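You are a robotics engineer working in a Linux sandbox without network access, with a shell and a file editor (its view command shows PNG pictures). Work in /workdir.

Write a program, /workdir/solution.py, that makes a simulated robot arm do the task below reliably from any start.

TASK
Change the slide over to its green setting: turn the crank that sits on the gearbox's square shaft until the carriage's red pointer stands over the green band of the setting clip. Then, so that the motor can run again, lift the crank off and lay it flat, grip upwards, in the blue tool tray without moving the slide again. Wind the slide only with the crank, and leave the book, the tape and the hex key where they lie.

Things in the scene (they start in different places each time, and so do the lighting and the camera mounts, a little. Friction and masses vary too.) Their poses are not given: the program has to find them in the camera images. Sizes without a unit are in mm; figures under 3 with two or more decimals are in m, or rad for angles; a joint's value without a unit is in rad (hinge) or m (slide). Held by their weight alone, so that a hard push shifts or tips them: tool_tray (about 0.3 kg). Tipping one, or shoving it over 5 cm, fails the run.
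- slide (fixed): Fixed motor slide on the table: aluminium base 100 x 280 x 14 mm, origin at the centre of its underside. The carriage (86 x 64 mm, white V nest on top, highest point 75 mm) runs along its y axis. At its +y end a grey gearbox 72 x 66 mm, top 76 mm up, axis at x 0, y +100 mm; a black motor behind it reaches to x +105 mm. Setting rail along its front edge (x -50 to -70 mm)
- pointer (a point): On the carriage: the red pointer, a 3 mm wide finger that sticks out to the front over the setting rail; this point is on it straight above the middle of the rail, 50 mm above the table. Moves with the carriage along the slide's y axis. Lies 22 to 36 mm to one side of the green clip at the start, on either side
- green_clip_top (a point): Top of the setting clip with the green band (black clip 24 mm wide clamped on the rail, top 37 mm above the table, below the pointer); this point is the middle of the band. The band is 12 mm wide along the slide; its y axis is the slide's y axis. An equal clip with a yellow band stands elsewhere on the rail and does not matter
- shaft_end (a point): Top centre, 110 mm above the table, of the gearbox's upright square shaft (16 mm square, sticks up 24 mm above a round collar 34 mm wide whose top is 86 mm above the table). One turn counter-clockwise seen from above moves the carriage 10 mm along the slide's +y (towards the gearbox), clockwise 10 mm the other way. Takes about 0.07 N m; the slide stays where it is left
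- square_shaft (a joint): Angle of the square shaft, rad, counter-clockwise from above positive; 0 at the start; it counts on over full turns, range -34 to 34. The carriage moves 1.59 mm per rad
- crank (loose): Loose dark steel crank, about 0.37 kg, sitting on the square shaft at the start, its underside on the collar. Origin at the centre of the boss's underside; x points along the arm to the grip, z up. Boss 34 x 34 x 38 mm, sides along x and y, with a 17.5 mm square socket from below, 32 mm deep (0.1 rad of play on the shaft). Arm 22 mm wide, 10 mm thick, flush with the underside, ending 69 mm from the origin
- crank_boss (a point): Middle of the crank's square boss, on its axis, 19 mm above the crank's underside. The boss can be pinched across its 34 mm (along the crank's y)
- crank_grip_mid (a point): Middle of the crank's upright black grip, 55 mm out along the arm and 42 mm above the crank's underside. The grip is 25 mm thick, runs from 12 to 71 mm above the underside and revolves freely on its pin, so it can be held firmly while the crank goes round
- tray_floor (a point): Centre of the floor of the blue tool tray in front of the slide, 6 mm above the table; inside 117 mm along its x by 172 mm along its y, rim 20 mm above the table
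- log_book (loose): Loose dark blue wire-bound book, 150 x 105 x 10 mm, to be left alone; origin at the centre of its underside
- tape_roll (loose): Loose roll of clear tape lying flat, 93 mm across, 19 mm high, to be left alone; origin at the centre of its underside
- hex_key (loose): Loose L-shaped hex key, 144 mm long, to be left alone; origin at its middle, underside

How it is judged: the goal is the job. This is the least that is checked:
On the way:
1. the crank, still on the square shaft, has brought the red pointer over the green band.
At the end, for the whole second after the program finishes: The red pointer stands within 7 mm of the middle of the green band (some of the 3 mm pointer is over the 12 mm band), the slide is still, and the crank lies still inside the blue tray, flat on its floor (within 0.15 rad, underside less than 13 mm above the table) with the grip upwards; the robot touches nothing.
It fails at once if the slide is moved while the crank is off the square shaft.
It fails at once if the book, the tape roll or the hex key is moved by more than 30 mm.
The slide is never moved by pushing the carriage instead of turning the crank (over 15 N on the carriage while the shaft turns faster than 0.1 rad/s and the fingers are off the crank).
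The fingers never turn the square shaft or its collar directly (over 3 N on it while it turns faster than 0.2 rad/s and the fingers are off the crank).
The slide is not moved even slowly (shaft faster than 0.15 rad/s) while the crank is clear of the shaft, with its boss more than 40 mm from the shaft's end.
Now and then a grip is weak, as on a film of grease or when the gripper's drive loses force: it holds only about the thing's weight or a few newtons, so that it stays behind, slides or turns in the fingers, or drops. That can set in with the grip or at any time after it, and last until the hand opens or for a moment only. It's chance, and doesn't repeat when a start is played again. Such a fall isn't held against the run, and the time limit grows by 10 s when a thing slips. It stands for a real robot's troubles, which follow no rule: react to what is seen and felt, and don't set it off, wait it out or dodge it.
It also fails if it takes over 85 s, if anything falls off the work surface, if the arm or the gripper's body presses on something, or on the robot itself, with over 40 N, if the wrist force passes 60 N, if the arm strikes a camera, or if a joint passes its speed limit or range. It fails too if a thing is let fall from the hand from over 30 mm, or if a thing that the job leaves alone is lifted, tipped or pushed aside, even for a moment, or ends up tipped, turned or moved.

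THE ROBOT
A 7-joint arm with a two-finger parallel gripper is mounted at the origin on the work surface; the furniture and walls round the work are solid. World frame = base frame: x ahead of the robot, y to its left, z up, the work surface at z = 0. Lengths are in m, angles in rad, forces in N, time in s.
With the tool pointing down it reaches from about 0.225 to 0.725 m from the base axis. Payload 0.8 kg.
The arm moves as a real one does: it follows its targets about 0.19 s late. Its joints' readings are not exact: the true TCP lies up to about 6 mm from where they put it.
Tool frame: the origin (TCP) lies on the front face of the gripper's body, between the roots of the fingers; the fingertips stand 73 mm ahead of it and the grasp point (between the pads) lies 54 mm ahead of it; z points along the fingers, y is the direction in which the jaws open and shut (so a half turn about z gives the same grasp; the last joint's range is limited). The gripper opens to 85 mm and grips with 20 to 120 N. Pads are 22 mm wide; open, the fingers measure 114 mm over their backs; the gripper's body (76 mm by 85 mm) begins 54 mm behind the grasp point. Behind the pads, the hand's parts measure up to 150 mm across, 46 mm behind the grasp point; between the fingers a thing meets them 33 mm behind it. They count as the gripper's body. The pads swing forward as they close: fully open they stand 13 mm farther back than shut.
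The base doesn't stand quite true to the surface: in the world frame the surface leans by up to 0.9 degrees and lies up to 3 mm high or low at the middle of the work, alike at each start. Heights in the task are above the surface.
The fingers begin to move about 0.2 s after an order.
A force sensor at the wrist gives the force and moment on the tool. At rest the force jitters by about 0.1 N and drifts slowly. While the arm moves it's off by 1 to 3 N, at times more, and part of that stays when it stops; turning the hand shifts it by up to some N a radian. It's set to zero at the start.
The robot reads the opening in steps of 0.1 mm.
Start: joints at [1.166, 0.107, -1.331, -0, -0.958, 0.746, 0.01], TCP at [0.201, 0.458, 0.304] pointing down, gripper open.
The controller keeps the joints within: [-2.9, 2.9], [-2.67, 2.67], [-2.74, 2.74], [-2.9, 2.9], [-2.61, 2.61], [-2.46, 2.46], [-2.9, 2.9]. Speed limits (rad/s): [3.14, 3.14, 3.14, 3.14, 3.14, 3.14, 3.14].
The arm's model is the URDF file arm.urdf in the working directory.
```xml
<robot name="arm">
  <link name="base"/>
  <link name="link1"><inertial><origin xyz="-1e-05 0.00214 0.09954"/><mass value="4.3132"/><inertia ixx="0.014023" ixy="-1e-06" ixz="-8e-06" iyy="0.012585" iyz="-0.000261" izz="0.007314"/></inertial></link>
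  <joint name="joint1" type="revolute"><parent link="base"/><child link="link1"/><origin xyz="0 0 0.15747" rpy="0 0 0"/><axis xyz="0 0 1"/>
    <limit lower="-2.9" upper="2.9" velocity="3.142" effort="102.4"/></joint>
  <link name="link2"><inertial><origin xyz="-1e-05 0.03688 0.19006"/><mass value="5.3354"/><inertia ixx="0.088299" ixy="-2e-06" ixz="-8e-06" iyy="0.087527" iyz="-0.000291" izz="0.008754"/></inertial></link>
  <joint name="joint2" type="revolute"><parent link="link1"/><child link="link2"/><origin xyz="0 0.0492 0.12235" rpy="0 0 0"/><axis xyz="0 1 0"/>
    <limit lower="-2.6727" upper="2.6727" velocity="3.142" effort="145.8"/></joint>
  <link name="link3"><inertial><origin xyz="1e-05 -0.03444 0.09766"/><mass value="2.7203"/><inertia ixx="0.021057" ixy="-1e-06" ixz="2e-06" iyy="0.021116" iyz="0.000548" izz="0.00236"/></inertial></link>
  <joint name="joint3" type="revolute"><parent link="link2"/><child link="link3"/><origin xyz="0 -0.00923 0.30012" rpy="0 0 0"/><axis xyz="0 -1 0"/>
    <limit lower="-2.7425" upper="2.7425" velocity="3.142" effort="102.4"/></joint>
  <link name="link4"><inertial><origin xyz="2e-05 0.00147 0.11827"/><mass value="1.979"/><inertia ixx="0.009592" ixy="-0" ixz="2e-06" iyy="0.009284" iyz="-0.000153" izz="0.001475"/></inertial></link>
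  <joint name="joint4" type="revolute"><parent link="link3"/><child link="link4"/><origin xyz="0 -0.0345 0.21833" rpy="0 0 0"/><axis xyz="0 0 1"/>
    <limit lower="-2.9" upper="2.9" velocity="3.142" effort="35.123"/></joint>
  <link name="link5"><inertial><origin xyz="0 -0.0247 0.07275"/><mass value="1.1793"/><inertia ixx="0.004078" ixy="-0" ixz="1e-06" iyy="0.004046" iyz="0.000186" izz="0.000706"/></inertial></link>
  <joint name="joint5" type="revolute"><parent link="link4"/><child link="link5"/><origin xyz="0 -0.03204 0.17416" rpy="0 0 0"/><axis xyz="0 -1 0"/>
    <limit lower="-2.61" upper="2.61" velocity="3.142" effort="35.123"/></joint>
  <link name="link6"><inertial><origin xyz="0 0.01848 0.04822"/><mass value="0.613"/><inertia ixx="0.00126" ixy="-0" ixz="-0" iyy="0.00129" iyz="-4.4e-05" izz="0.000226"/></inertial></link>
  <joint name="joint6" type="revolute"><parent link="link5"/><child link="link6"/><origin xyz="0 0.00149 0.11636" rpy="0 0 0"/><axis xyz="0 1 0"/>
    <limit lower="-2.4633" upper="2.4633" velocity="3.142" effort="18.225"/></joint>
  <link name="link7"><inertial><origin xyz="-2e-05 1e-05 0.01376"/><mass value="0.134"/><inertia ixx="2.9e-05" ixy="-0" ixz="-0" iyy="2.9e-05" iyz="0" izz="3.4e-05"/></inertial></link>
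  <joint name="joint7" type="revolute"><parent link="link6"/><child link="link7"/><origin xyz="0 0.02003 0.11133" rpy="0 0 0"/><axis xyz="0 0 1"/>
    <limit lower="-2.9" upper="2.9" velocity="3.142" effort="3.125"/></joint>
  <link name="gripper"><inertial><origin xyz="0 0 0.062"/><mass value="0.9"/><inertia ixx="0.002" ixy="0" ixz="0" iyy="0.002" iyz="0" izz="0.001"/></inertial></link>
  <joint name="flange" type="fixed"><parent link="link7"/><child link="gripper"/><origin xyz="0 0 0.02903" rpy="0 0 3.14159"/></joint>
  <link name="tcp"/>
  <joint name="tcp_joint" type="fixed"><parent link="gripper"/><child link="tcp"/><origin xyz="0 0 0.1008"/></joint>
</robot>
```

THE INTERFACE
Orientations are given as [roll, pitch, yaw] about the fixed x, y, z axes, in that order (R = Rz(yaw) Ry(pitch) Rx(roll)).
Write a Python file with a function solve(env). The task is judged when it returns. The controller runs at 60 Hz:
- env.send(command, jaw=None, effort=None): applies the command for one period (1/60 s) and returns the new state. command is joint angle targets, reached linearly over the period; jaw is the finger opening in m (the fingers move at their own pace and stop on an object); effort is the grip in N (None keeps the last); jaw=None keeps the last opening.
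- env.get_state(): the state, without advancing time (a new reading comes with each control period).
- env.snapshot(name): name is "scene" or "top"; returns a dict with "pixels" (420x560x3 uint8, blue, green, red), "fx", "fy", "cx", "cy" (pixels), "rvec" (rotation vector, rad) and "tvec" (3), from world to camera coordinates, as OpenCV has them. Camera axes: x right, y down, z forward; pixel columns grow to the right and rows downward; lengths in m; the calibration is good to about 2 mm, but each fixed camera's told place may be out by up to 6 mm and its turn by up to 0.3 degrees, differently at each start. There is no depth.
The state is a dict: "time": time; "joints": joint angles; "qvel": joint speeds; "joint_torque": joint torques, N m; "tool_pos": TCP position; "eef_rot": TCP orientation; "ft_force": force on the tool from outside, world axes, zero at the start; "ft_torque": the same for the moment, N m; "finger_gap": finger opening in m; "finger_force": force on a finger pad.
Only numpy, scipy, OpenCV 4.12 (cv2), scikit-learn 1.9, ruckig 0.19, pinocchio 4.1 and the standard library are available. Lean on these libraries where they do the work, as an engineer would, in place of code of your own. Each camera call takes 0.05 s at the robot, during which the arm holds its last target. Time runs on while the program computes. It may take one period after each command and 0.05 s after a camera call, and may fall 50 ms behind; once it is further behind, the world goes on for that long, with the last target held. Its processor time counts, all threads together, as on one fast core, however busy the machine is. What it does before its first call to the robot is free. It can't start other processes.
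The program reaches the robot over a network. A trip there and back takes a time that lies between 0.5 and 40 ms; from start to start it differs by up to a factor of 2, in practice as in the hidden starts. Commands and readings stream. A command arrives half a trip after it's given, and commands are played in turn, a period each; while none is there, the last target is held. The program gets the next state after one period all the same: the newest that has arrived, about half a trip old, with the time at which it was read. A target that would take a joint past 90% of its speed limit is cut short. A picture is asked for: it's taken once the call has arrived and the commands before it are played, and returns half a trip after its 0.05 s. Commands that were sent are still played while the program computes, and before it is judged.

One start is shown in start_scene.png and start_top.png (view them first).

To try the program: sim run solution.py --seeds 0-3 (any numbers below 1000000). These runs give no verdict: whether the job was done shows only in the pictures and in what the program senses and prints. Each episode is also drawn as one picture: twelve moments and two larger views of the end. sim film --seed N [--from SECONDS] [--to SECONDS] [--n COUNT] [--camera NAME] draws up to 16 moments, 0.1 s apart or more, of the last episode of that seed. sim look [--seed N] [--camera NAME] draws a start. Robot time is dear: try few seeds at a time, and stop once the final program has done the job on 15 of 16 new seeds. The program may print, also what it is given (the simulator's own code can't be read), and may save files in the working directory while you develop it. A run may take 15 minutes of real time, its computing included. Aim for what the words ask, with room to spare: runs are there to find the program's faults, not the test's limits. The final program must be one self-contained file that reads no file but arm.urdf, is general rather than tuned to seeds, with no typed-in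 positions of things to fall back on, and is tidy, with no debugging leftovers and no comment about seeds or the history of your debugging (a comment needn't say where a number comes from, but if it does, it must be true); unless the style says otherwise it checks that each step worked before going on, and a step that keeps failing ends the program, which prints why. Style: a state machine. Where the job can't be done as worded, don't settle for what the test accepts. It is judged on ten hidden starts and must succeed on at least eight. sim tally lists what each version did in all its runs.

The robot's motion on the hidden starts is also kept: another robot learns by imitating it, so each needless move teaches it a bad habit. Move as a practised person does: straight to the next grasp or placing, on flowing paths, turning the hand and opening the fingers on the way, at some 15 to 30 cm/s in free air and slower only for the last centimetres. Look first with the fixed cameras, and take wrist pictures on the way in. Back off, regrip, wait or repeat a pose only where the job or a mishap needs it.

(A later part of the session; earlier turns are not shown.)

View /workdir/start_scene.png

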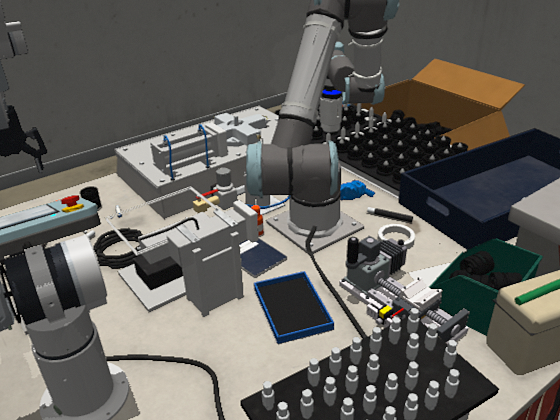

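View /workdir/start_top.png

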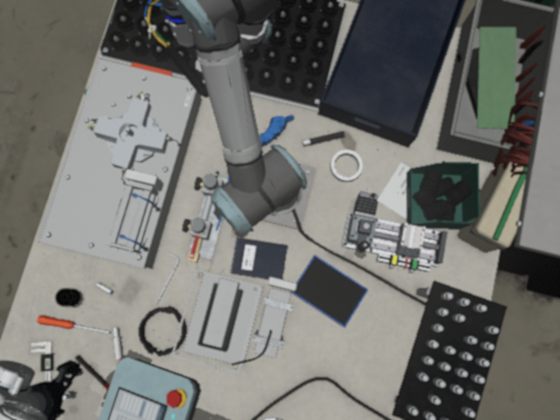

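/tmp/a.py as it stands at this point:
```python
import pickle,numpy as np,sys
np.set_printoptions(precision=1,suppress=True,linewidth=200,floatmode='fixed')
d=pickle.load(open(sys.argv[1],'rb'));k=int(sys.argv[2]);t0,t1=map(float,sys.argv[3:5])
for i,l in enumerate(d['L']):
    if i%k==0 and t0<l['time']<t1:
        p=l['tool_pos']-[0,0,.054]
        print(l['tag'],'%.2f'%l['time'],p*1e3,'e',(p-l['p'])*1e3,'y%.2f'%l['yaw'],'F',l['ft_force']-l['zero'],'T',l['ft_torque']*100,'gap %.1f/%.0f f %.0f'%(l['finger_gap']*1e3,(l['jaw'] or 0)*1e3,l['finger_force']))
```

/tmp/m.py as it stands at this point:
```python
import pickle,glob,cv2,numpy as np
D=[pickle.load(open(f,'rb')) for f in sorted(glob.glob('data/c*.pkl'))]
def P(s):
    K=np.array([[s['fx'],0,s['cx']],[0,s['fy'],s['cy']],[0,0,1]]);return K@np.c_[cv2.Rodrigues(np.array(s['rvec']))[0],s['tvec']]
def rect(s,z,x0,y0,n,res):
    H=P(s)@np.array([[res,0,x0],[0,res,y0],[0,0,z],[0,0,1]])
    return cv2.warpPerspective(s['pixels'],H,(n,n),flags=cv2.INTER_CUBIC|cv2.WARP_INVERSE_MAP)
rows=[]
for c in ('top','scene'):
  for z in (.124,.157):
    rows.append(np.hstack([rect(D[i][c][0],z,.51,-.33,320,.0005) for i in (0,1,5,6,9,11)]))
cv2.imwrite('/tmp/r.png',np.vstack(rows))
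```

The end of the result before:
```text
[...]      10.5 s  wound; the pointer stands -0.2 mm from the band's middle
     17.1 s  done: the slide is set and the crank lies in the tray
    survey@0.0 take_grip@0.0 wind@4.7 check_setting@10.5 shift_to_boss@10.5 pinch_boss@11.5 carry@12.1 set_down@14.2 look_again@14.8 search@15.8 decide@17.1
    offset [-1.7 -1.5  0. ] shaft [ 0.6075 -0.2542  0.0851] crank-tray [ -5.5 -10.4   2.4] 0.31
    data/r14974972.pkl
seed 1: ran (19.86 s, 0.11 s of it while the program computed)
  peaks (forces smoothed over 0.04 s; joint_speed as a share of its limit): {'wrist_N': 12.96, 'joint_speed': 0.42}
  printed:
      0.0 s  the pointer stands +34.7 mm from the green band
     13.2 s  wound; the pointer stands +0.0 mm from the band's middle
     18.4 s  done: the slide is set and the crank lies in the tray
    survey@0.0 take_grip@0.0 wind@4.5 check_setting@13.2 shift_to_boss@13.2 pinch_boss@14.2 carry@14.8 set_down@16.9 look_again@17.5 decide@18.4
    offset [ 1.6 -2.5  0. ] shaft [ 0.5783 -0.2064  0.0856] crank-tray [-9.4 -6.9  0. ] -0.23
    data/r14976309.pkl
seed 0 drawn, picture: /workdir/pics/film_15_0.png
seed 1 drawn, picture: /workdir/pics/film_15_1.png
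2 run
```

View /workdir/pics/film_15_1.png

```bash
cd /workdir; python /tmp/a.py data/r14976309.pkl 12 3 13;python /tmp/a.py data/r14976309.pkl 4 13 19; cat > /tmp/p.py <<'E'
import pickle,sys,cv2,numpy as np
T=[]
for f in sys.argv[1:]:
    d=pickle.load(open(f,'rb'))
    for c,t,p in d['pics'][2:]:
        a=p['pixels'][170:350,240:450] if c=='scene' else p['pixels'][170:350,270:480]
        a=cv2.resize(a,None,fx=3,fy=3,interpolation=cv2.INTER_CUBIC);cv2.putText(a,f'{f[-8:-4]} {c} {t:.1f}',(5,15),0,.5,(0,255,255));T.append(a)
while len(T)%3:T.append(T[0]*0)
cv2.imwrite('/tmp/r.png',np.vstack([np.hstack(T[i:i+3]) for i in range(0,len(T),3)]))
E
python /tmp/p.py data/r14974972.pkl data/r14976309.pkl
```

View /tmp/r.png

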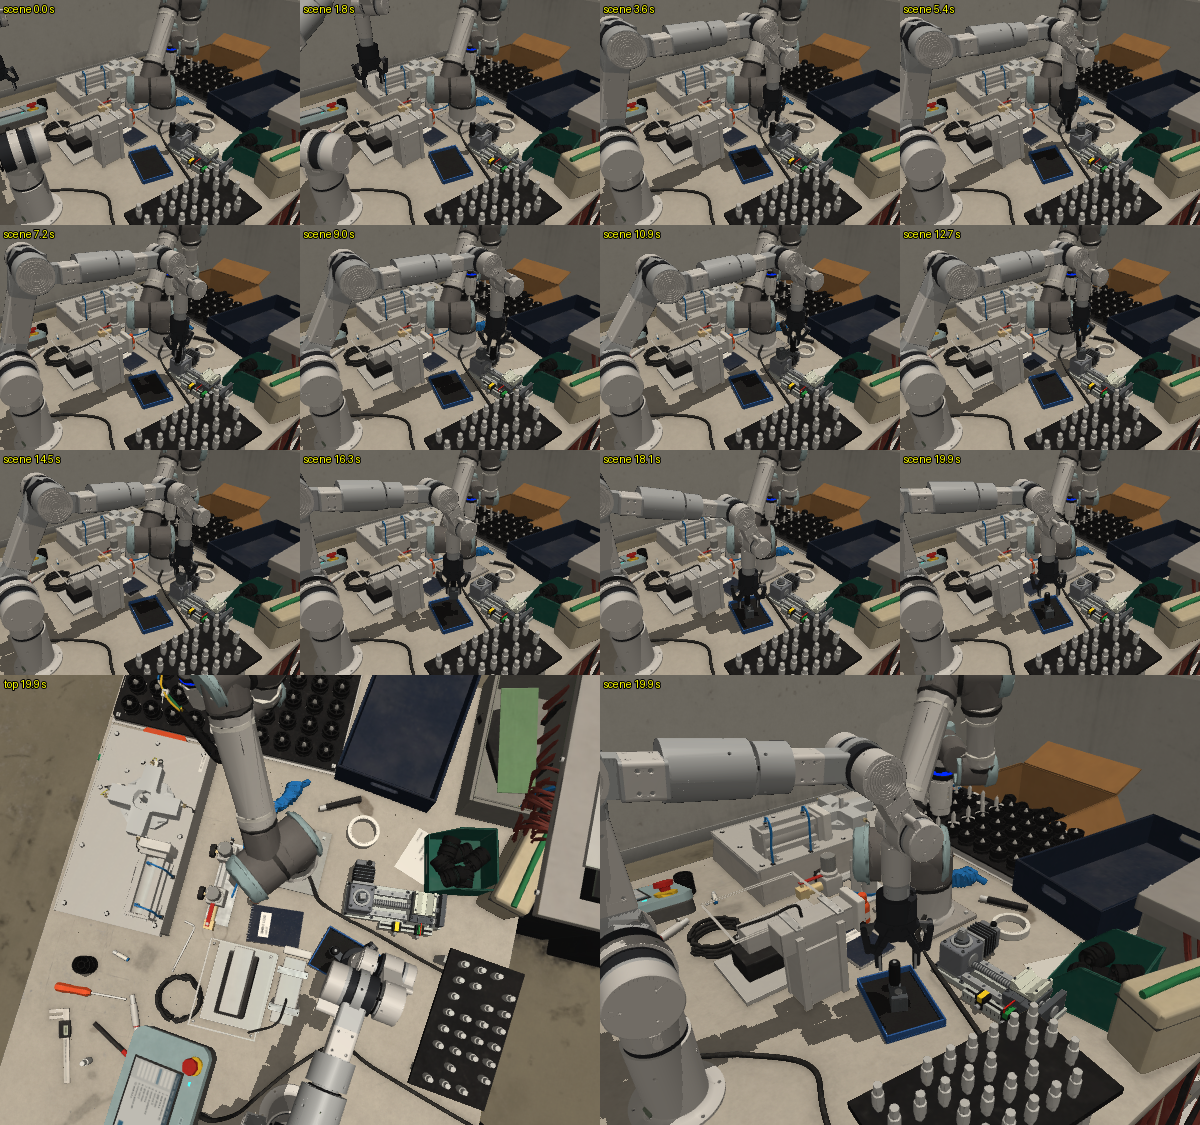

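```text
take_grip 3.18 [ 510.0 -170.3  235.4] e [-14.1  25.2  39.3] y1.38 F [ 0.0 -0.3 -0.1] T [-4.7 -0.3  0.4] gap 60.0/60 f 0
take_grip 3.38 [ 521.0 -192.6  193.4] e [-3.3  3.2 27.3] y1.38 F [ 0.0 -1.3 -0.8] T [-7.0 -1.1 -0.1] gap 60.0/60 f 0
take_grip 3.58 [ 523.5 -194.9  166.9] e [-0.7  1.0 15.0] y1.38 F [-0.2 -0.1 -0.9] T [-2.2  0.3  0.7] gap 60.0/60 f 0
take_grip 3.78 [ 524.3 -195.2  152.4] e [-0.0  0.6  5.8] y1.38 F [ 0.2  0.5 -0.4] T [-2.3  1.2  0.2] gap 60.0/59 f 0
take_grip 3.98 [ 524.6 -195.6  147.8] e [0.3 0.2 1.2] y1.38 F [-0.0  0.2 -0.1] T [-2.4  0.2 -0.5] gap 59.1/43 f 0
take_grip 4.18 [ 524.4 -195.8  147.1] e [ 0.2 -0.0  0.5] y1.38 F [-0.0  0.1 -0.3] T [-2.5  1.0 -0.7] gap 43.3/27 f 0
take_grip 4.38 [ 525.8 -196.3  147.0] e [ 1.5 -0.5  0.4] y1.38 F [ 2.1 -0.3 -1.2] T [-12.2 -35.8   0.9] gap 27.3/11 f 1
wind 4.58 [ 526.5 -196.5  147.2] e [ 1.7 -0.6  0.6] y1.38 F [ 2.3 -0.4 -0.4] T [-11.7 -47.5   1.7] gap 23.2/9 f 39
wind 4.78 [ 526.5 -196.5  147.1] e [ 0.4 -4.4  0.5] y1.38 F [ 3.0 -0.7  1.2] T [-19.8 -71.6   1.6] gap 23.2/9 f 40
wind 4.98 [ 527.5 -192.7  147.1] e [ -3.7 -12.2   0.5] y1.38 F [ 3.1 -2.9  2.1] T [-56.7 -80.1   1.7] gap 23.2/9 f 40
wind 5.18 [ 532.6 -180.0  147.1] e [-12.7 -15.8   0.5] y1.37 F [ 2.4 -3.1  3.5] T [-76.6 -66.5   2.0] gap 23.2/9 f 40
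wind 5.38 [ 546.3 -163.5  147.1] e [-25.8 -10.7   0.5] y1.36 F [-0.9 -2.2  5.6] T [-63.3  -2.7   1.2] gap 23.2/9 f 41
wind 5.58 [ 571.4 -151.4  147.0] e [-30.9   5.3   0.4] y1.35 F [-1.6  1.8  8.9] T [-4.2 41.9 -0.9] gap 23.2/9 f 41
wind 5.78 [ 601.5 -153.3  147.0] e [-24.3  22.3   0.4] y1.33 F [-0.2  4.4  9.9] T [51.0 32.8 -2.4] gap 23.2/9 f 40
wind 5.98 [ 625.9 -171.0  147.4] e [-9.8 33.0  0.8] y1.31 F [ 1.3  3.6 11.4] T [64.7  4.8 -1.8] gap 23.2/9 f 39
wind 6.18 [ 637.0 -199.9  148.2] e [ 7.9 33.5  1.6] y1.28 F [ 5.4  2.6 11.9] T [ 51.6 -38.8   0.9] gap 23.2/9 f 39
wind 6.38 [ 631.2 -230.9  148.5] e [23.0 23.8  1.9] y1.25 F [ 6.1 -1.1 10.3] T [-12.9 -67.2   1.9] gap 23.2/9 f 39
wind 6.58 [ 609.3 -254.3  148.4] e [30.2  7.4  1.8] y1.21 F [ 3.9 -4.5  9.8] T [-68.9 -42.8   1.8] gap 23.2/9 f 39
wind 6.78 [ 578.4 -261.7  147.9] e [27.7 -9.5  1.3] y1.17 F [ 0.4 -5.6  7.7] T [-96.1  -6.9   1.3] gap 23.2/9 f 39
wind 6.98 [ 549.0 -250.4  147.5] e [ 17.3 -21.4   0.9] y1.13 F [-1.4 -3.9  7.2] T [-59.4  16.0   1.2] gap 23.2/9 f 40
wind 7.18 [ 531.6 -226.0  147.5] e [  3.4 -27.0   0.9] y1.09 F [-1.9 -1.8  6.2] T [-37.5   9.0   0.5] gap 23.2/9 f 40
wind 7.38 [ 529.5 -196.3  147.6] e [-11.9 -24.6   1.0] y1.04 F [-2.2 -1.6  7.0] T [-33.3  11.6  -0.3] gap 23.2/9 f 41
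wind 7.58 [ 542.2 -170.0  147.4] e [-24.9 -14.4   0.8] y0.99 F [-1.8 -0.8  7.8] T [-32.9  11.6  -0.2] gap 23.2/9 f 41
wind 7.78 [ 566.6 -153.9  147.2] e [-30.8   1.8   0.6] y0.94 F [-2.5  0.7  9.8] T [ 4.7 38.5 -1.3] gap 23.2/9 f 41
wind 7.98 [ 596.7 -152.3  147.0] e [-26.4  19.4   0.4] y0.89 F [-1.1  4.5 10.8] T [64.2 28.1 -2.8] gap 23.2/9 f 40
wind 8.18 [ 623.4 -166.6  147.0] e [-13.1  31.9   0.3] y0.84 F [ 1.9  4.6 10.1] T [77.9 -4.8 -3.1] gap 23.2/9 f 40
wind 8.38 [ 637.9 -193.8  147.7] e [ 4.4 34.6  1.1] y0.78 F [ 4.5  2.9 11.9] T [ 69.5 -46.3  -1.0] gap 23.2/9 f 39
wind 8.58 [ 635.5 -225.2  148.4] e [20.2 27.0  1.8] y0.73 F [6.3 0.2 9.9] T [ 20.7 -77.3   0.7] gap 23.2/9 f 39
wind 8.78 [ 616.8 -251.0  148.5] e [29.5 11.7  1.9] y0.67 F [ 5.2 -3.9 10.0] T [-31.2 -50.1   1.6] gap 23.2/9 f 39
wind 8.98 [ 586.9 -262.3  148.4] e [29.0 -5.6  1.8] y0.61 F [ 1.6 -5.9  9.3] T [-69.2  -9.0   1.2] gap 23.2/9 f 39
wind 9.18 [ 556.4 -255.1  148.0] e [ 20.2 -19.1   1.4] y0.56 F [-1.3 -4.8  8.8] T [-71.3  28.0   2.2] gap 23.2/9 f 39
wind 9.38 [ 535.6 -233.0  147.6] e [  6.6 -26.3   1.0] y0.50 F [-2.5 -2.7  7.1] T [-36.4  19.1   0.8] gap 23.2/9 f 40
wind 9.58 [ 529.9 -203.7  147.4] e [ -8.7 -25.6   0.8] y0.45 F [-1.9 -0.8  7.6] T [-29.5  14.0   0.4] gap 23.2/9 f 40
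wind 9.78 [ 539.8 -176.0  147.3] e [-22.3 -17.1   0.7] y0.39 F [-1.3 -1.6  7.9] T [-36.8   7.4   0.0] gap 23.2/9 f 41
wind 9.98 [ 562.0 -157.7  147.3] e [-30.3  -2.3   0.7] y0.34 F [-2.2  0.8  8.4] T [-15.8  31.7  -0.4] gap 23.2/9 f 41
wind 10.18 [ 591.6 -152.8  147.0] e [-28.2  15.3   0.4] y0.29 F [-1.6  3.7 10.9] T [41.1 32.3 -2.2] gap 23.2/9 f 41
wind 10.38 [ 619.6 -163.7  146.7] e [-16.7  29.7   0.1] y0.24 F [ 1.2  4.0 10.0] T [68.7  1.3 -2.8] gap 23.2/9 f 41
wind 10.58 [ 637.6 -188.3  146.9] e [ 0.6 35.0  0.3] y0.20 F [4.4 4.1 9.6] T [ 75.4 -53.8  -2.7] gap 23.2/9 f 40
wind 10.78 [ 639.2 -219.7  147.8] e [17.4 29.5  1.2] y0.15 F [6.1 1.7 9.7] T [ 39.0 -90.8  -1.0] gap 23.2/9 f 39
wind 10.98 [ 624.0 -247.4  148.3] e [28.8 15.6  1.7] y0.11 F [ 5.2 -3.1 10.4] T [ -8.7 -77.6  -0.2] gap 23.2/9 f 39
wind 11.18 [ 595.7 -262.6  148.6] e [30.4 -2.0  2.0] y0.07 F [ 2.2 -5.3 10.0] T [-52.9 -37.4   2.0] gap 23.2/9 f 39
wind 11.38 [ 564.2 -259.6  148.5] e [ 23.0 -16.9   1.9] y0.04 F [-1.1 -5.8  9.8] T [-63.9  15.8   3.1] gap 23.2/9 f 39
wind 11.58 [ 540.0 -240.3  148.1] e [  9.6 -25.6   1.5] y0.01 F [-3.0 -3.1  8.5] T [-32.1  30.1   1.3] gap 23.2/9 f 39
wind 11.78 [ 530.5 -211.5  147.7] e [ -5.8 -26.3   1.1] y-0.02 F [-2.1 -1.3  7.4] T [-19.7  25.4   0.5] gap 23.2/9 f 40
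wind 11.98 [ 537.0 -182.6  147.3] e [-20.0 -19.3   0.7] y-0.04 F [-1.7 -1.7  7.2] T [-26.2  11.6   0.1] gap 23.2/9 f 40
wind 12.18 [ 557.1 -161.7  147.2] e [-29.4  -5.9   0.6] y-0.06 F [-2.5  0.5  8.8] T [-18.5  29.0  -0.4] gap 23.2/9 f 41
wind 12.38 [ 585.8 -153.8  147.0] e [-29.5  11.4   0.4] y-0.07 F [-1.7  2.5  9.4] T [24.1 35.1 -1.5] gap 23.2/9 f 41
wind 12.58 [ 614.9 -161.4  146.7] e [-18.8  24.3   0.1] y-0.08 F [ 0.3  3.9 10.1] T [47.8 13.4 -3.0] gap 23.2/9 f 41
wind 12.78 [ 633.8 -180.2  146.6] e [-5.7 23.9 -0.0] y-0.08 F [ 2.2  3.1 10.0] T [ 64.6 -27.8  -2.8] gap 23.2/9 f 40
wind 12.98 [ 640.7 -198.2  146.7] e [ 0.7 16.4  0.1] y-0.08 F [3.8 1.6 9.5] T [ 53.3 -50.5  -2.8] gap 23.2/9 f 40
wind 13.05 [ 641.4 -202.7  146.7] e [ 1.4 13.5  0.1] y-0.08 F [3.4 2.1 9.3] T [ 48.4 -52.1  -2.1] gap 23.2/9 f 40
wind 13.12 [ 641.8 -206.2  146.8] e [ 1.6 10.6  0.2] y-0.08 F [3.6 2.0 9.2] T [ 45.2 -52.4  -2.2] gap 23.2/9 f 40
wind 13.18 [ 641.9 -208.7  146.8] e [1.6 8.3 0.2] y-0.08 F [3.5 1.6 9.1] T [ 43.1 -51.7  -2.5] gap 23.2/9 f 40
shift_to_boss 13.30 [ 641.9 -210.8  146.8] e [1.6 6.2 0.2] y-0.08 F [3.5 1.6 9.0] T [ 41.2 -48.3  -2.2] gap 23.2/60 f 40
shift_to_boss 13.37 [ 642.0 -211.1  146.8] e [1.7 5.8 0.2] y-0.08 F [3.4 1.5 9.0] T [ 41.9 -46.6  -1.6] gap 23.2/60 f 40
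shift_to_boss 13.43 [ 642.0 -211.3  146.8] e [1.8 5.7 0.2] y-0.08 F [3.2 1.5 8.9] T [ 41.9 -45.3  -1.8] gap 23.2/60 f 40
shift_to_boss 13.50 [ 639.8 -211.5  145.2] e [ 1.1  5.2 -1.4] y-0.08 F [-1.4 -0.7  1.0] T [-9.9  5.1  0.5] gap 29.2/60 f 0
shift_to_boss 13.57 [ 637.5 -212.1  140.6] e [ 3.5  4.0 -5.9] y-0.08 F [ 0.1 -0.6 -0.9] T [-6.6 -4.4  0.4] gap 39.0/60 f 0
shift_to_boss 13.63 [ 636.3 -213.0  139.8] e [10.1  2.1 -6.1] y-0.08 F [-0.6 -0.0 -0.8] T [-2.4  1.4  0.2] gap 48.9/60 f 0
shift_to_boss 13.70 [ 634.7 -213.7  141.3] e [18.0  0.1 -3.0] y-0.08 F [ 0.5 -0.2 -0.6] T [-3.9 -7.1 -0.2] gap 58.7/60 f 0
shift_to_boss 13.77 [ 629.2 -213.7  142.9] e [22.0 -1.1  1.5] y-0.08 F [ 0.4 -0.2  0.2] T [-3.1 -2.3 -0.4] gap 60.0/60 f 0
shift_to_boss 13.83 [ 621.9 -213.2  142.9] e [23.3 -1.7  6.5] y-0.08 F [ 0.4 -0.4 -0.3] T [-3.8 -1.4  0.1] gap 60.0/60 f 0
shift_to_boss 13.90 [ 613.4 -212.1  141.3] e [21.4 -1.5 12.1] y-0.08 F [-0.1 -0.1  0.2] T [-2.0  1.1 -0.3] gap 60.0/60 f 0
shift_to_boss 13.97 [ 605.3 -211.1  138.1] e [16.5 -1.0 17.0] y-0.08 F [-0.8  0.4  0.3] T [-2.2  2.5  0.5] gap 60.0/60 f 0
shift_to_boss 14.03 [ 598.3 -210.3  133.1] e [10.4 -0.3 17.7] y-0.08 F [-0.8 -0.2  0.3] T [-2.1  4.7 -0.4] gap 60.0/60 f 0
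shift_to_boss 14.10 [ 593.1 -209.5  126.4] e [ 5.3  0.4 13.4] y-0.08 F [-0.8  0.1  0.2] T [-2.5  4.0  0.3] gap 60.0/60 f 0
shift_to_boss 14.17 [ 589.6 -208.9  119.6] e [1.8 1.1 7.0] y-0.08 F [-0.5  0.1  0.5] T [-1.7  3.9 -0.1] gap 60.0/60 f 0
pinch_boss 14.23 [ 588.0 -208.7  114.8] e [0.2 1.3 2.2] y-0.08 F [-0.5  0.1 -0.3] T [-0.7  2.0 -0.0] gap 60.0/56 f 0
pinch_boss 14.30 [ 587.6 -209.1  113.1] e [-0.1  0.9  0.5] y-0.08 F [-0.4  0.1 -0.5] T [-2.2  2.6 -0.5] gap 60.0/51 f 0
pinch_boss 14.37 [ 588.0 -209.5  113.1] e [0.3 0.5 0.5] y-0.08 F [-0.3 -0.0 -0.1] T [-2.2  0.7  0.0] gap 60.0/45 f 0
pinch_boss 14.43 [ 588.3 -209.8  113.3] e [0.5 0.2 0.7] y-0.08 F [-0.2  0.1 -0.3] T [-2.4  1.4 -0.7] gap 56.7/40 f 0
pinch_boss 14.50 [ 588.2 -209.8  113.2] e [0.4 0.1 0.6] y-0.08 F [-0.3  0.3 -0.5] T [-1.9  1.5  0.3] gap 51.3/35 f 0
pinch_boss 14.57 [ 588.0 -209.9  112.9] e [0.2 0.1 0.3] y-0.08 F [-0.4  0.1 -0.4] T [-2.0  1.3 -0.3] gap 46.0/29 f 0
pinch_boss 14.63 [ 587.9 -209.9  112.8] e [0.1 0.1 0.2] y-0.08 F [-0.1  0.1 -0.3] T [-2.0  1.4  0.1] gap 40.6/24 f 0
pinch_boss 14.70 [ 587.9 -210.1  112.8] e [ 0.1 -0.1  0.2] y-0.08 F [-0.6 -1.2  0.0] T [ 38.7 -14.6  -0.8] gap 35.4/19 f 2
pinch_boss 14.77 [ 587.9 -210.0  113.2] e [ 0.1 -0.1  0.6] y-0.08 F [-0.3  0.0  1.5] T [-1.1  3.3 -0.7] gap 33.2/18 f 79
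pinch_boss 14.83 [ 587.9 -210.0  113.2] e [ 0.1 -0.1  0.6] y-0.08 F [-0.3  0.1  0.8] T [2.0 4.1 0.2] gap 33.2/18 f 79
carry 14.90 [ 587.9 -210.0  113.2] e [ 0.1 -0.1  0.3] y-0.08 F [-0.3  0.1  1.2] T [ 0.6  5.3 -0.2] gap 33.2/18 f 79
carry 14.97 [ 587.9 -210.0  113.2] e [ 0.1 -0.1 -1.9] y-0.08 F [-0.3  0.1  1.4] T [ 3.1  4.8 -0.1] gap 33.2/18 f 79
carry 15.03 [ 587.9 -210.0  113.2] e [ 0.1 -0.1 -6.8] y-0.08 F [-0.1 -0.1  1.3] T [-0.2  0.8 -0.5] gap 33.2/18 f 79
carry 15.10 [ 587.8 -210.0  113.2] e [  0.0  -0.0 -12.7] y-0.08 F [ 1.1 -0.6 -2.1] T [-10.3 -24.9   0.2] gap 33.2/18 f 79
carry 15.17 [ 587.8 -209.6  114.0] e [  0.0   0.3 -17.9] y-0.08 F [ 3.1 -0.4 -5.7] T [ -7.3 -66.6   2.5] gap 33.2/18 f 79
carry 15.23 [ 587.9 -209.5  118.5] e [  0.1   0.4 -19.5] y-0.08 F [ 3.1 -0.4 -5.8] T [-13.4 -68.5   3.7] gap 33.2/18 f 79
carry 15.30 [ 587.9 -209.7  126.0] e [  0.1   0.2 -18.3] y-0.08 F [ 2.2  0.1 -4.5] T [ -5.7 -50.9   1.9] gap 33.2/18 f 79
carry 15.37 [ 587.9 -209.6  133.4] e [  0.1   0.3 -19.3] y-0.08 F [ 2.3 -0.5 -3.6] T [ -2.5 -40.4   1.4] gap 33.2/18 f 79
carry 15.43 [ 586.2 -209.4  139.5] e [  6.5  -1.2 -20.6] y-0.08 F [-0.7 -0.2 -3.1] T [-1.9  5.8  0.4] gap 33.2/18 f 79
carry 15.50 [ 584.5 -209.3  145.4] e [ 19.1  -4.2 -16.9] y-0.07 F [ 0.5 -0.2 -4.4] T [-5.8 -0.9 -0.2] gap 33.2/18 f 79
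carry 15.57 [ 581.3 -208.7  153.2] e [32.1 -7.1 -9.0] y-0.03 F [ 1.6 -0.3 -4.0] T [ -7.3 -18.1  -0.4] gap 33.2/18 f 79
carry 15.63 [ 572.6 -206.9  160.9] e [39.6 -8.9  0.2] y0.02 F [ 0.5 -0.3 -2.4] T [-4.2 -6.9 -0.2] gap 33.2/18 f 79
carry 15.70 [ 560.2 -204.4  164.3] e [43.3 -9.9  6.2] y0.09 F [ 0.5 -1.0 -3.3] T [-5.8 -6.5 -0.7] gap 33.2/18 f 79
carry 15.77 [ 544.8 -201.0  164.2] e [ 43.8 -10.0   9.6] y0.17 F [ 0.1  0.7 -4.8] T [-2.5  2.6  0.2] gap 33.2/18 f 79
carry 15.83 [ 529.0 -197.5  162.8] e [43.7 -9.9 12.7] y0.26 F [-0.0 -0.3 -3.8] T [-0.9  5.6 -0.2] gap 33.2/18 f 79
carry 15.90 [ 513.7 -194.3  160.9] e [ 43.8 -10.0  16.2] y0.35 F [ 0.1 -0.2 -4.2] T [-2.0  4.1 -0.4] gap 33.2/18 f 79
carry 15.97 [ 498.3 -191.0  157.8] e [ 43.5 -10.0  19.4] y0.43 F [-0.1 -0.7 -2.3] T [-2.8  3.0 -0.2] gap 33.2/18 f 79
carry 16.03 [ 482.9 -187.7  153.4] e [42.5 -9.8 22.5] y0.51 F [-0.4 -0.3 -3.3] T [-2.3  4.7 -0.1] gap 33.2/18 f 79
carry 16.10 [ 467.6 -184.3  147.9] e [39.7 -9.2 27.8] y0.59 F [-1.3 -0.7 -4.0] T [-2.3  5.9  0.2] gap 33.2/18 f 79
carry 16.17 [ 453.2 -181.3  141.3] e [34.9 -8.2 34.6] y0.65 F [-1.0  1.3 -2.5] T [-1.0  8.7 -0.0] gap 33.2/18 f 79
carry 16.23 [ 440.5 -178.6  132.7] e [28.8 -6.9 40.9] y0.69 F [-0.8  0.9 -3.0] T [-1.6 10.3 -0.1] gap 33.2/18 f 79
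carry 16.30 [ 429.6 -176.2  121.3] e [21.8 -5.4 43.7] y0.72 F [-0.3  0.9 -2.7] T [-3.0  7.8  0.7] gap 33.2/18 f 79
carry 16.37 [ 420.3 -174.0  107.7] e [14.3 -3.6 41.4] y0.72 F [-1.1  0.4 -3.4] T [-1.0 13.3  0.1] gap 33.2/18 f 79
carry 16.43 [ 413.6 -172.4   93.5] e [ 8.5 -2.2 35.1] y0.72 F [-0.7  0.5 -4.1] T [-0.8 12.0  0.5] gap 33.2/18 f 79
carry 16.50 [ 409.5 -171.4   81.4] e [ 4.7 -1.3 27.7] y0.72 F [-1.0 -0.1 -4.8] T [-2.1 10.9  0.7] gap 33.2/18 f 79
carry 16.57 [ 407.7 -171.1   72.2] e [ 3.0 -1.0 21.4] y0.72 F [-0.9  0.2 -4.3] T [-1.4  9.4  0.5] gap 33.2/18 f 79
carry 16.63 [ 407.5 -171.2   64.7] e [ 2.8 -1.1 16.6] y0.72 F [ 0.4 -0.1 -4.1] T [-5.1  0.5  0.2] gap 33.2/18 f 79
carry 16.70 [ 406.5 -171.0   58.7] e [ 1.9 -0.9 13.3] y0.72 F [ 0.1  0.1 -4.0] T [-4.2  4.4 -0.3] gap 33.2/18 f 79
carry 16.77 [ 405.9 -170.7   53.9] e [ 1.3 -0.6 10.5] y0.72 F [-0.0 -0.0 -3.8] T [-2.4  4.5 -0.3] gap 33.2/18 f 79
carry 16.83 [ 405.6 -170.6   50.1] e [ 1.0 -0.5  7.1] y0.72 F [ 0.3  0.2 -4.3] T [-3.3  2.9  0.1] gap 33.2/18 f 79
set_down 16.90 [ 405.3 -170.5   47.0] e [ 0.7 -0.4  5.3] y0.72 F [ 0.4 -0.1 -4.0] T [-3.4  1.9 -0.1] gap 33.2/18 f 79
set_down 16.97 [ 404.9 -170.3   45.0] e [ 0.3 -0.2  5.0] y0.72 F [-0.3 -0.2 -3.3] T [-2.9  5.8 -0.3] gap 33.2/18 f 79
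set_down 17.03 [ 405.1 -170.4   43.5] e [ 0.5 -0.3  5.1] y0.72 F [ 0.2 -0.1 -3.4] T [-3.2  2.7 -0.1] gap 33.2/18 f 79
set_down 17.10 [ 405.2 -170.5   41.9] e [ 0.7 -0.4  5.2] y0.72 F [ 0.2  0.1 -3.5] T [-4.2  1.7  0.1] gap 33.2/18 f 79
set_down 17.17 [ 405.0 -170.4   40.1] e [ 0.4 -0.3  5.0] y0.72 F [ 0.2  0.3 -3.5] T [-3.0  2.5 -0.1] gap 33.2/18 f 79
set_down 17.23 [ 404.7 -170.3   38.2] e [ 0.1 -0.2  4.8] y0.72 F [ 0.1  0.0 -3.7] T [-3.0  4.1 -0.0] gap 33.2/18 f 79
set_down 17.30 [ 404.6 -170.2   36.4] e [ 0.0 -0.1  4.7] y0.72 F [ 0.1 -0.1 -3.6] T [-3.6  3.5  0.7] gap 33.2/18 f 79
set_down 17.37 [ 404.7 -170.3   34.8] e [ 0.1 -0.2  4.7] y0.72 F [ 0.2 -0.3 -3.8] T [-3.8  3.0 -0.0] gap 33.2/18 f 79
set_down 17.43 [ 404.7 -170.5   34.3] e [ 0.1 -0.4  5.9] y0.72 F [-1.6  0.3  2.7] T [31.6 23.8  9.2] gap 33.2/18 f 80
look_again 17.50 [ 404.8 -170.5   34.2] e [ 0.0 -0.1 -0.0] y0.72 F [-3.5  0.9 11.5] T [53.6 59.5  7.9] gap 33.2/60 f 81
look_again 17.57 [ 404.8 -170.5   34.2] e [ 0.1 -0.1 -0.0] y0.72 F [-3.8  0.8 12.6] T [52.0 63.4  7.8] gap 33.2/60 f 81
look_again 17.63 [ 404.7 -170.5   34.2] e [ 0.0 -0.1 -0.1] y0.72 F [-3.2  1.0 10.4] T [53.6 53.8  8.7] gap 33.2/60 f 81
look_again 17.70 [ 405.5 -170.9   33.5] e [ 0.8 -0.4 -1.8] y0.72 F [ 1.0 -0.2 -0.6] T [-8.7 -4.4  0.1] gap 36.9/60 f 0
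look_again 17.77 [ 404.5 -170.6   32.9] e [-0.2 -0.1 -6.2] y0.72 F [-0.9 -0.1 -0.7] T [-2.9  6.8 -0.1] gap 46.5/60 f 0
look_again 17.83 [ 405.6 -170.9   34.1] e [  0.9  -0.4 -12.3] y0.72 F [ 1.4 -0.1 -0.4] T [-5.5 -7.7 -0.1] gap 56.4/60 f 0
look_again 17.90 [ 404.1 -170.3   36.3] e [ -0.7   0.1 -21.0] y0.72 F [ 0.2  0.3 -0.7] T [-1.8  2.4 -0.7] gap 59.9/60 f 0
look_again 17.97 [ 402.9 -169.8   41.2] e [ -1.8   0.7 -29.5] y0.72 F [ 0.1  0.4 -1.4] T [-0.6  3.7  0.1] gap 60.0/60 f 0
look_again 18.03 [ 403.5 -170.1   50.4] e [ -1.2   0.3 -34.6] y0.72 F [ 0.1  0.5 -1.1] T [-1.8  1.6  0.2] gap 60.0/60 f 0
look_again 18.10 [ 404.6 -170.5   62.6] e [ -0.1  -0.1 -35.6] y0.72 F [ 0.8 -0.0 -0.5] T [-1.8  0.5 -0.3] gap 60.0/60 f 0
look_again 18.17 [ 405.3 -170.8   76.1] e [  0.6  -0.3 -32.5] y0.72 F [-0.2  0.1 -0.1] T [-3.2  0.7 -0.1] gap 60.0/60 f 0
look_again 18.23 [ 405.8 -171.0   89.3] e [  1.0  -0.5 -26.0] y0.72 F [-0.0  0.2  0.5] T [-2.2  1.5  0.2] gap 60.0/60 f 0
look_again 18.30 [ 406.1 -171.1  100.7] e [  1.4  -0.7 -17.8] y0.72 F [0.5 0.4 0.3] T [-2.4  0.3 -0.5] gap 60.0/60 f 0
look_again 18.37 [ 406.0 -171.1  109.2] e [  1.3  -0.7 -10.1] y0.72 F [ 0.5 -0.3  0.3] T [-2.3  1.1  0.4] gap 60.0/60 f 0
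```

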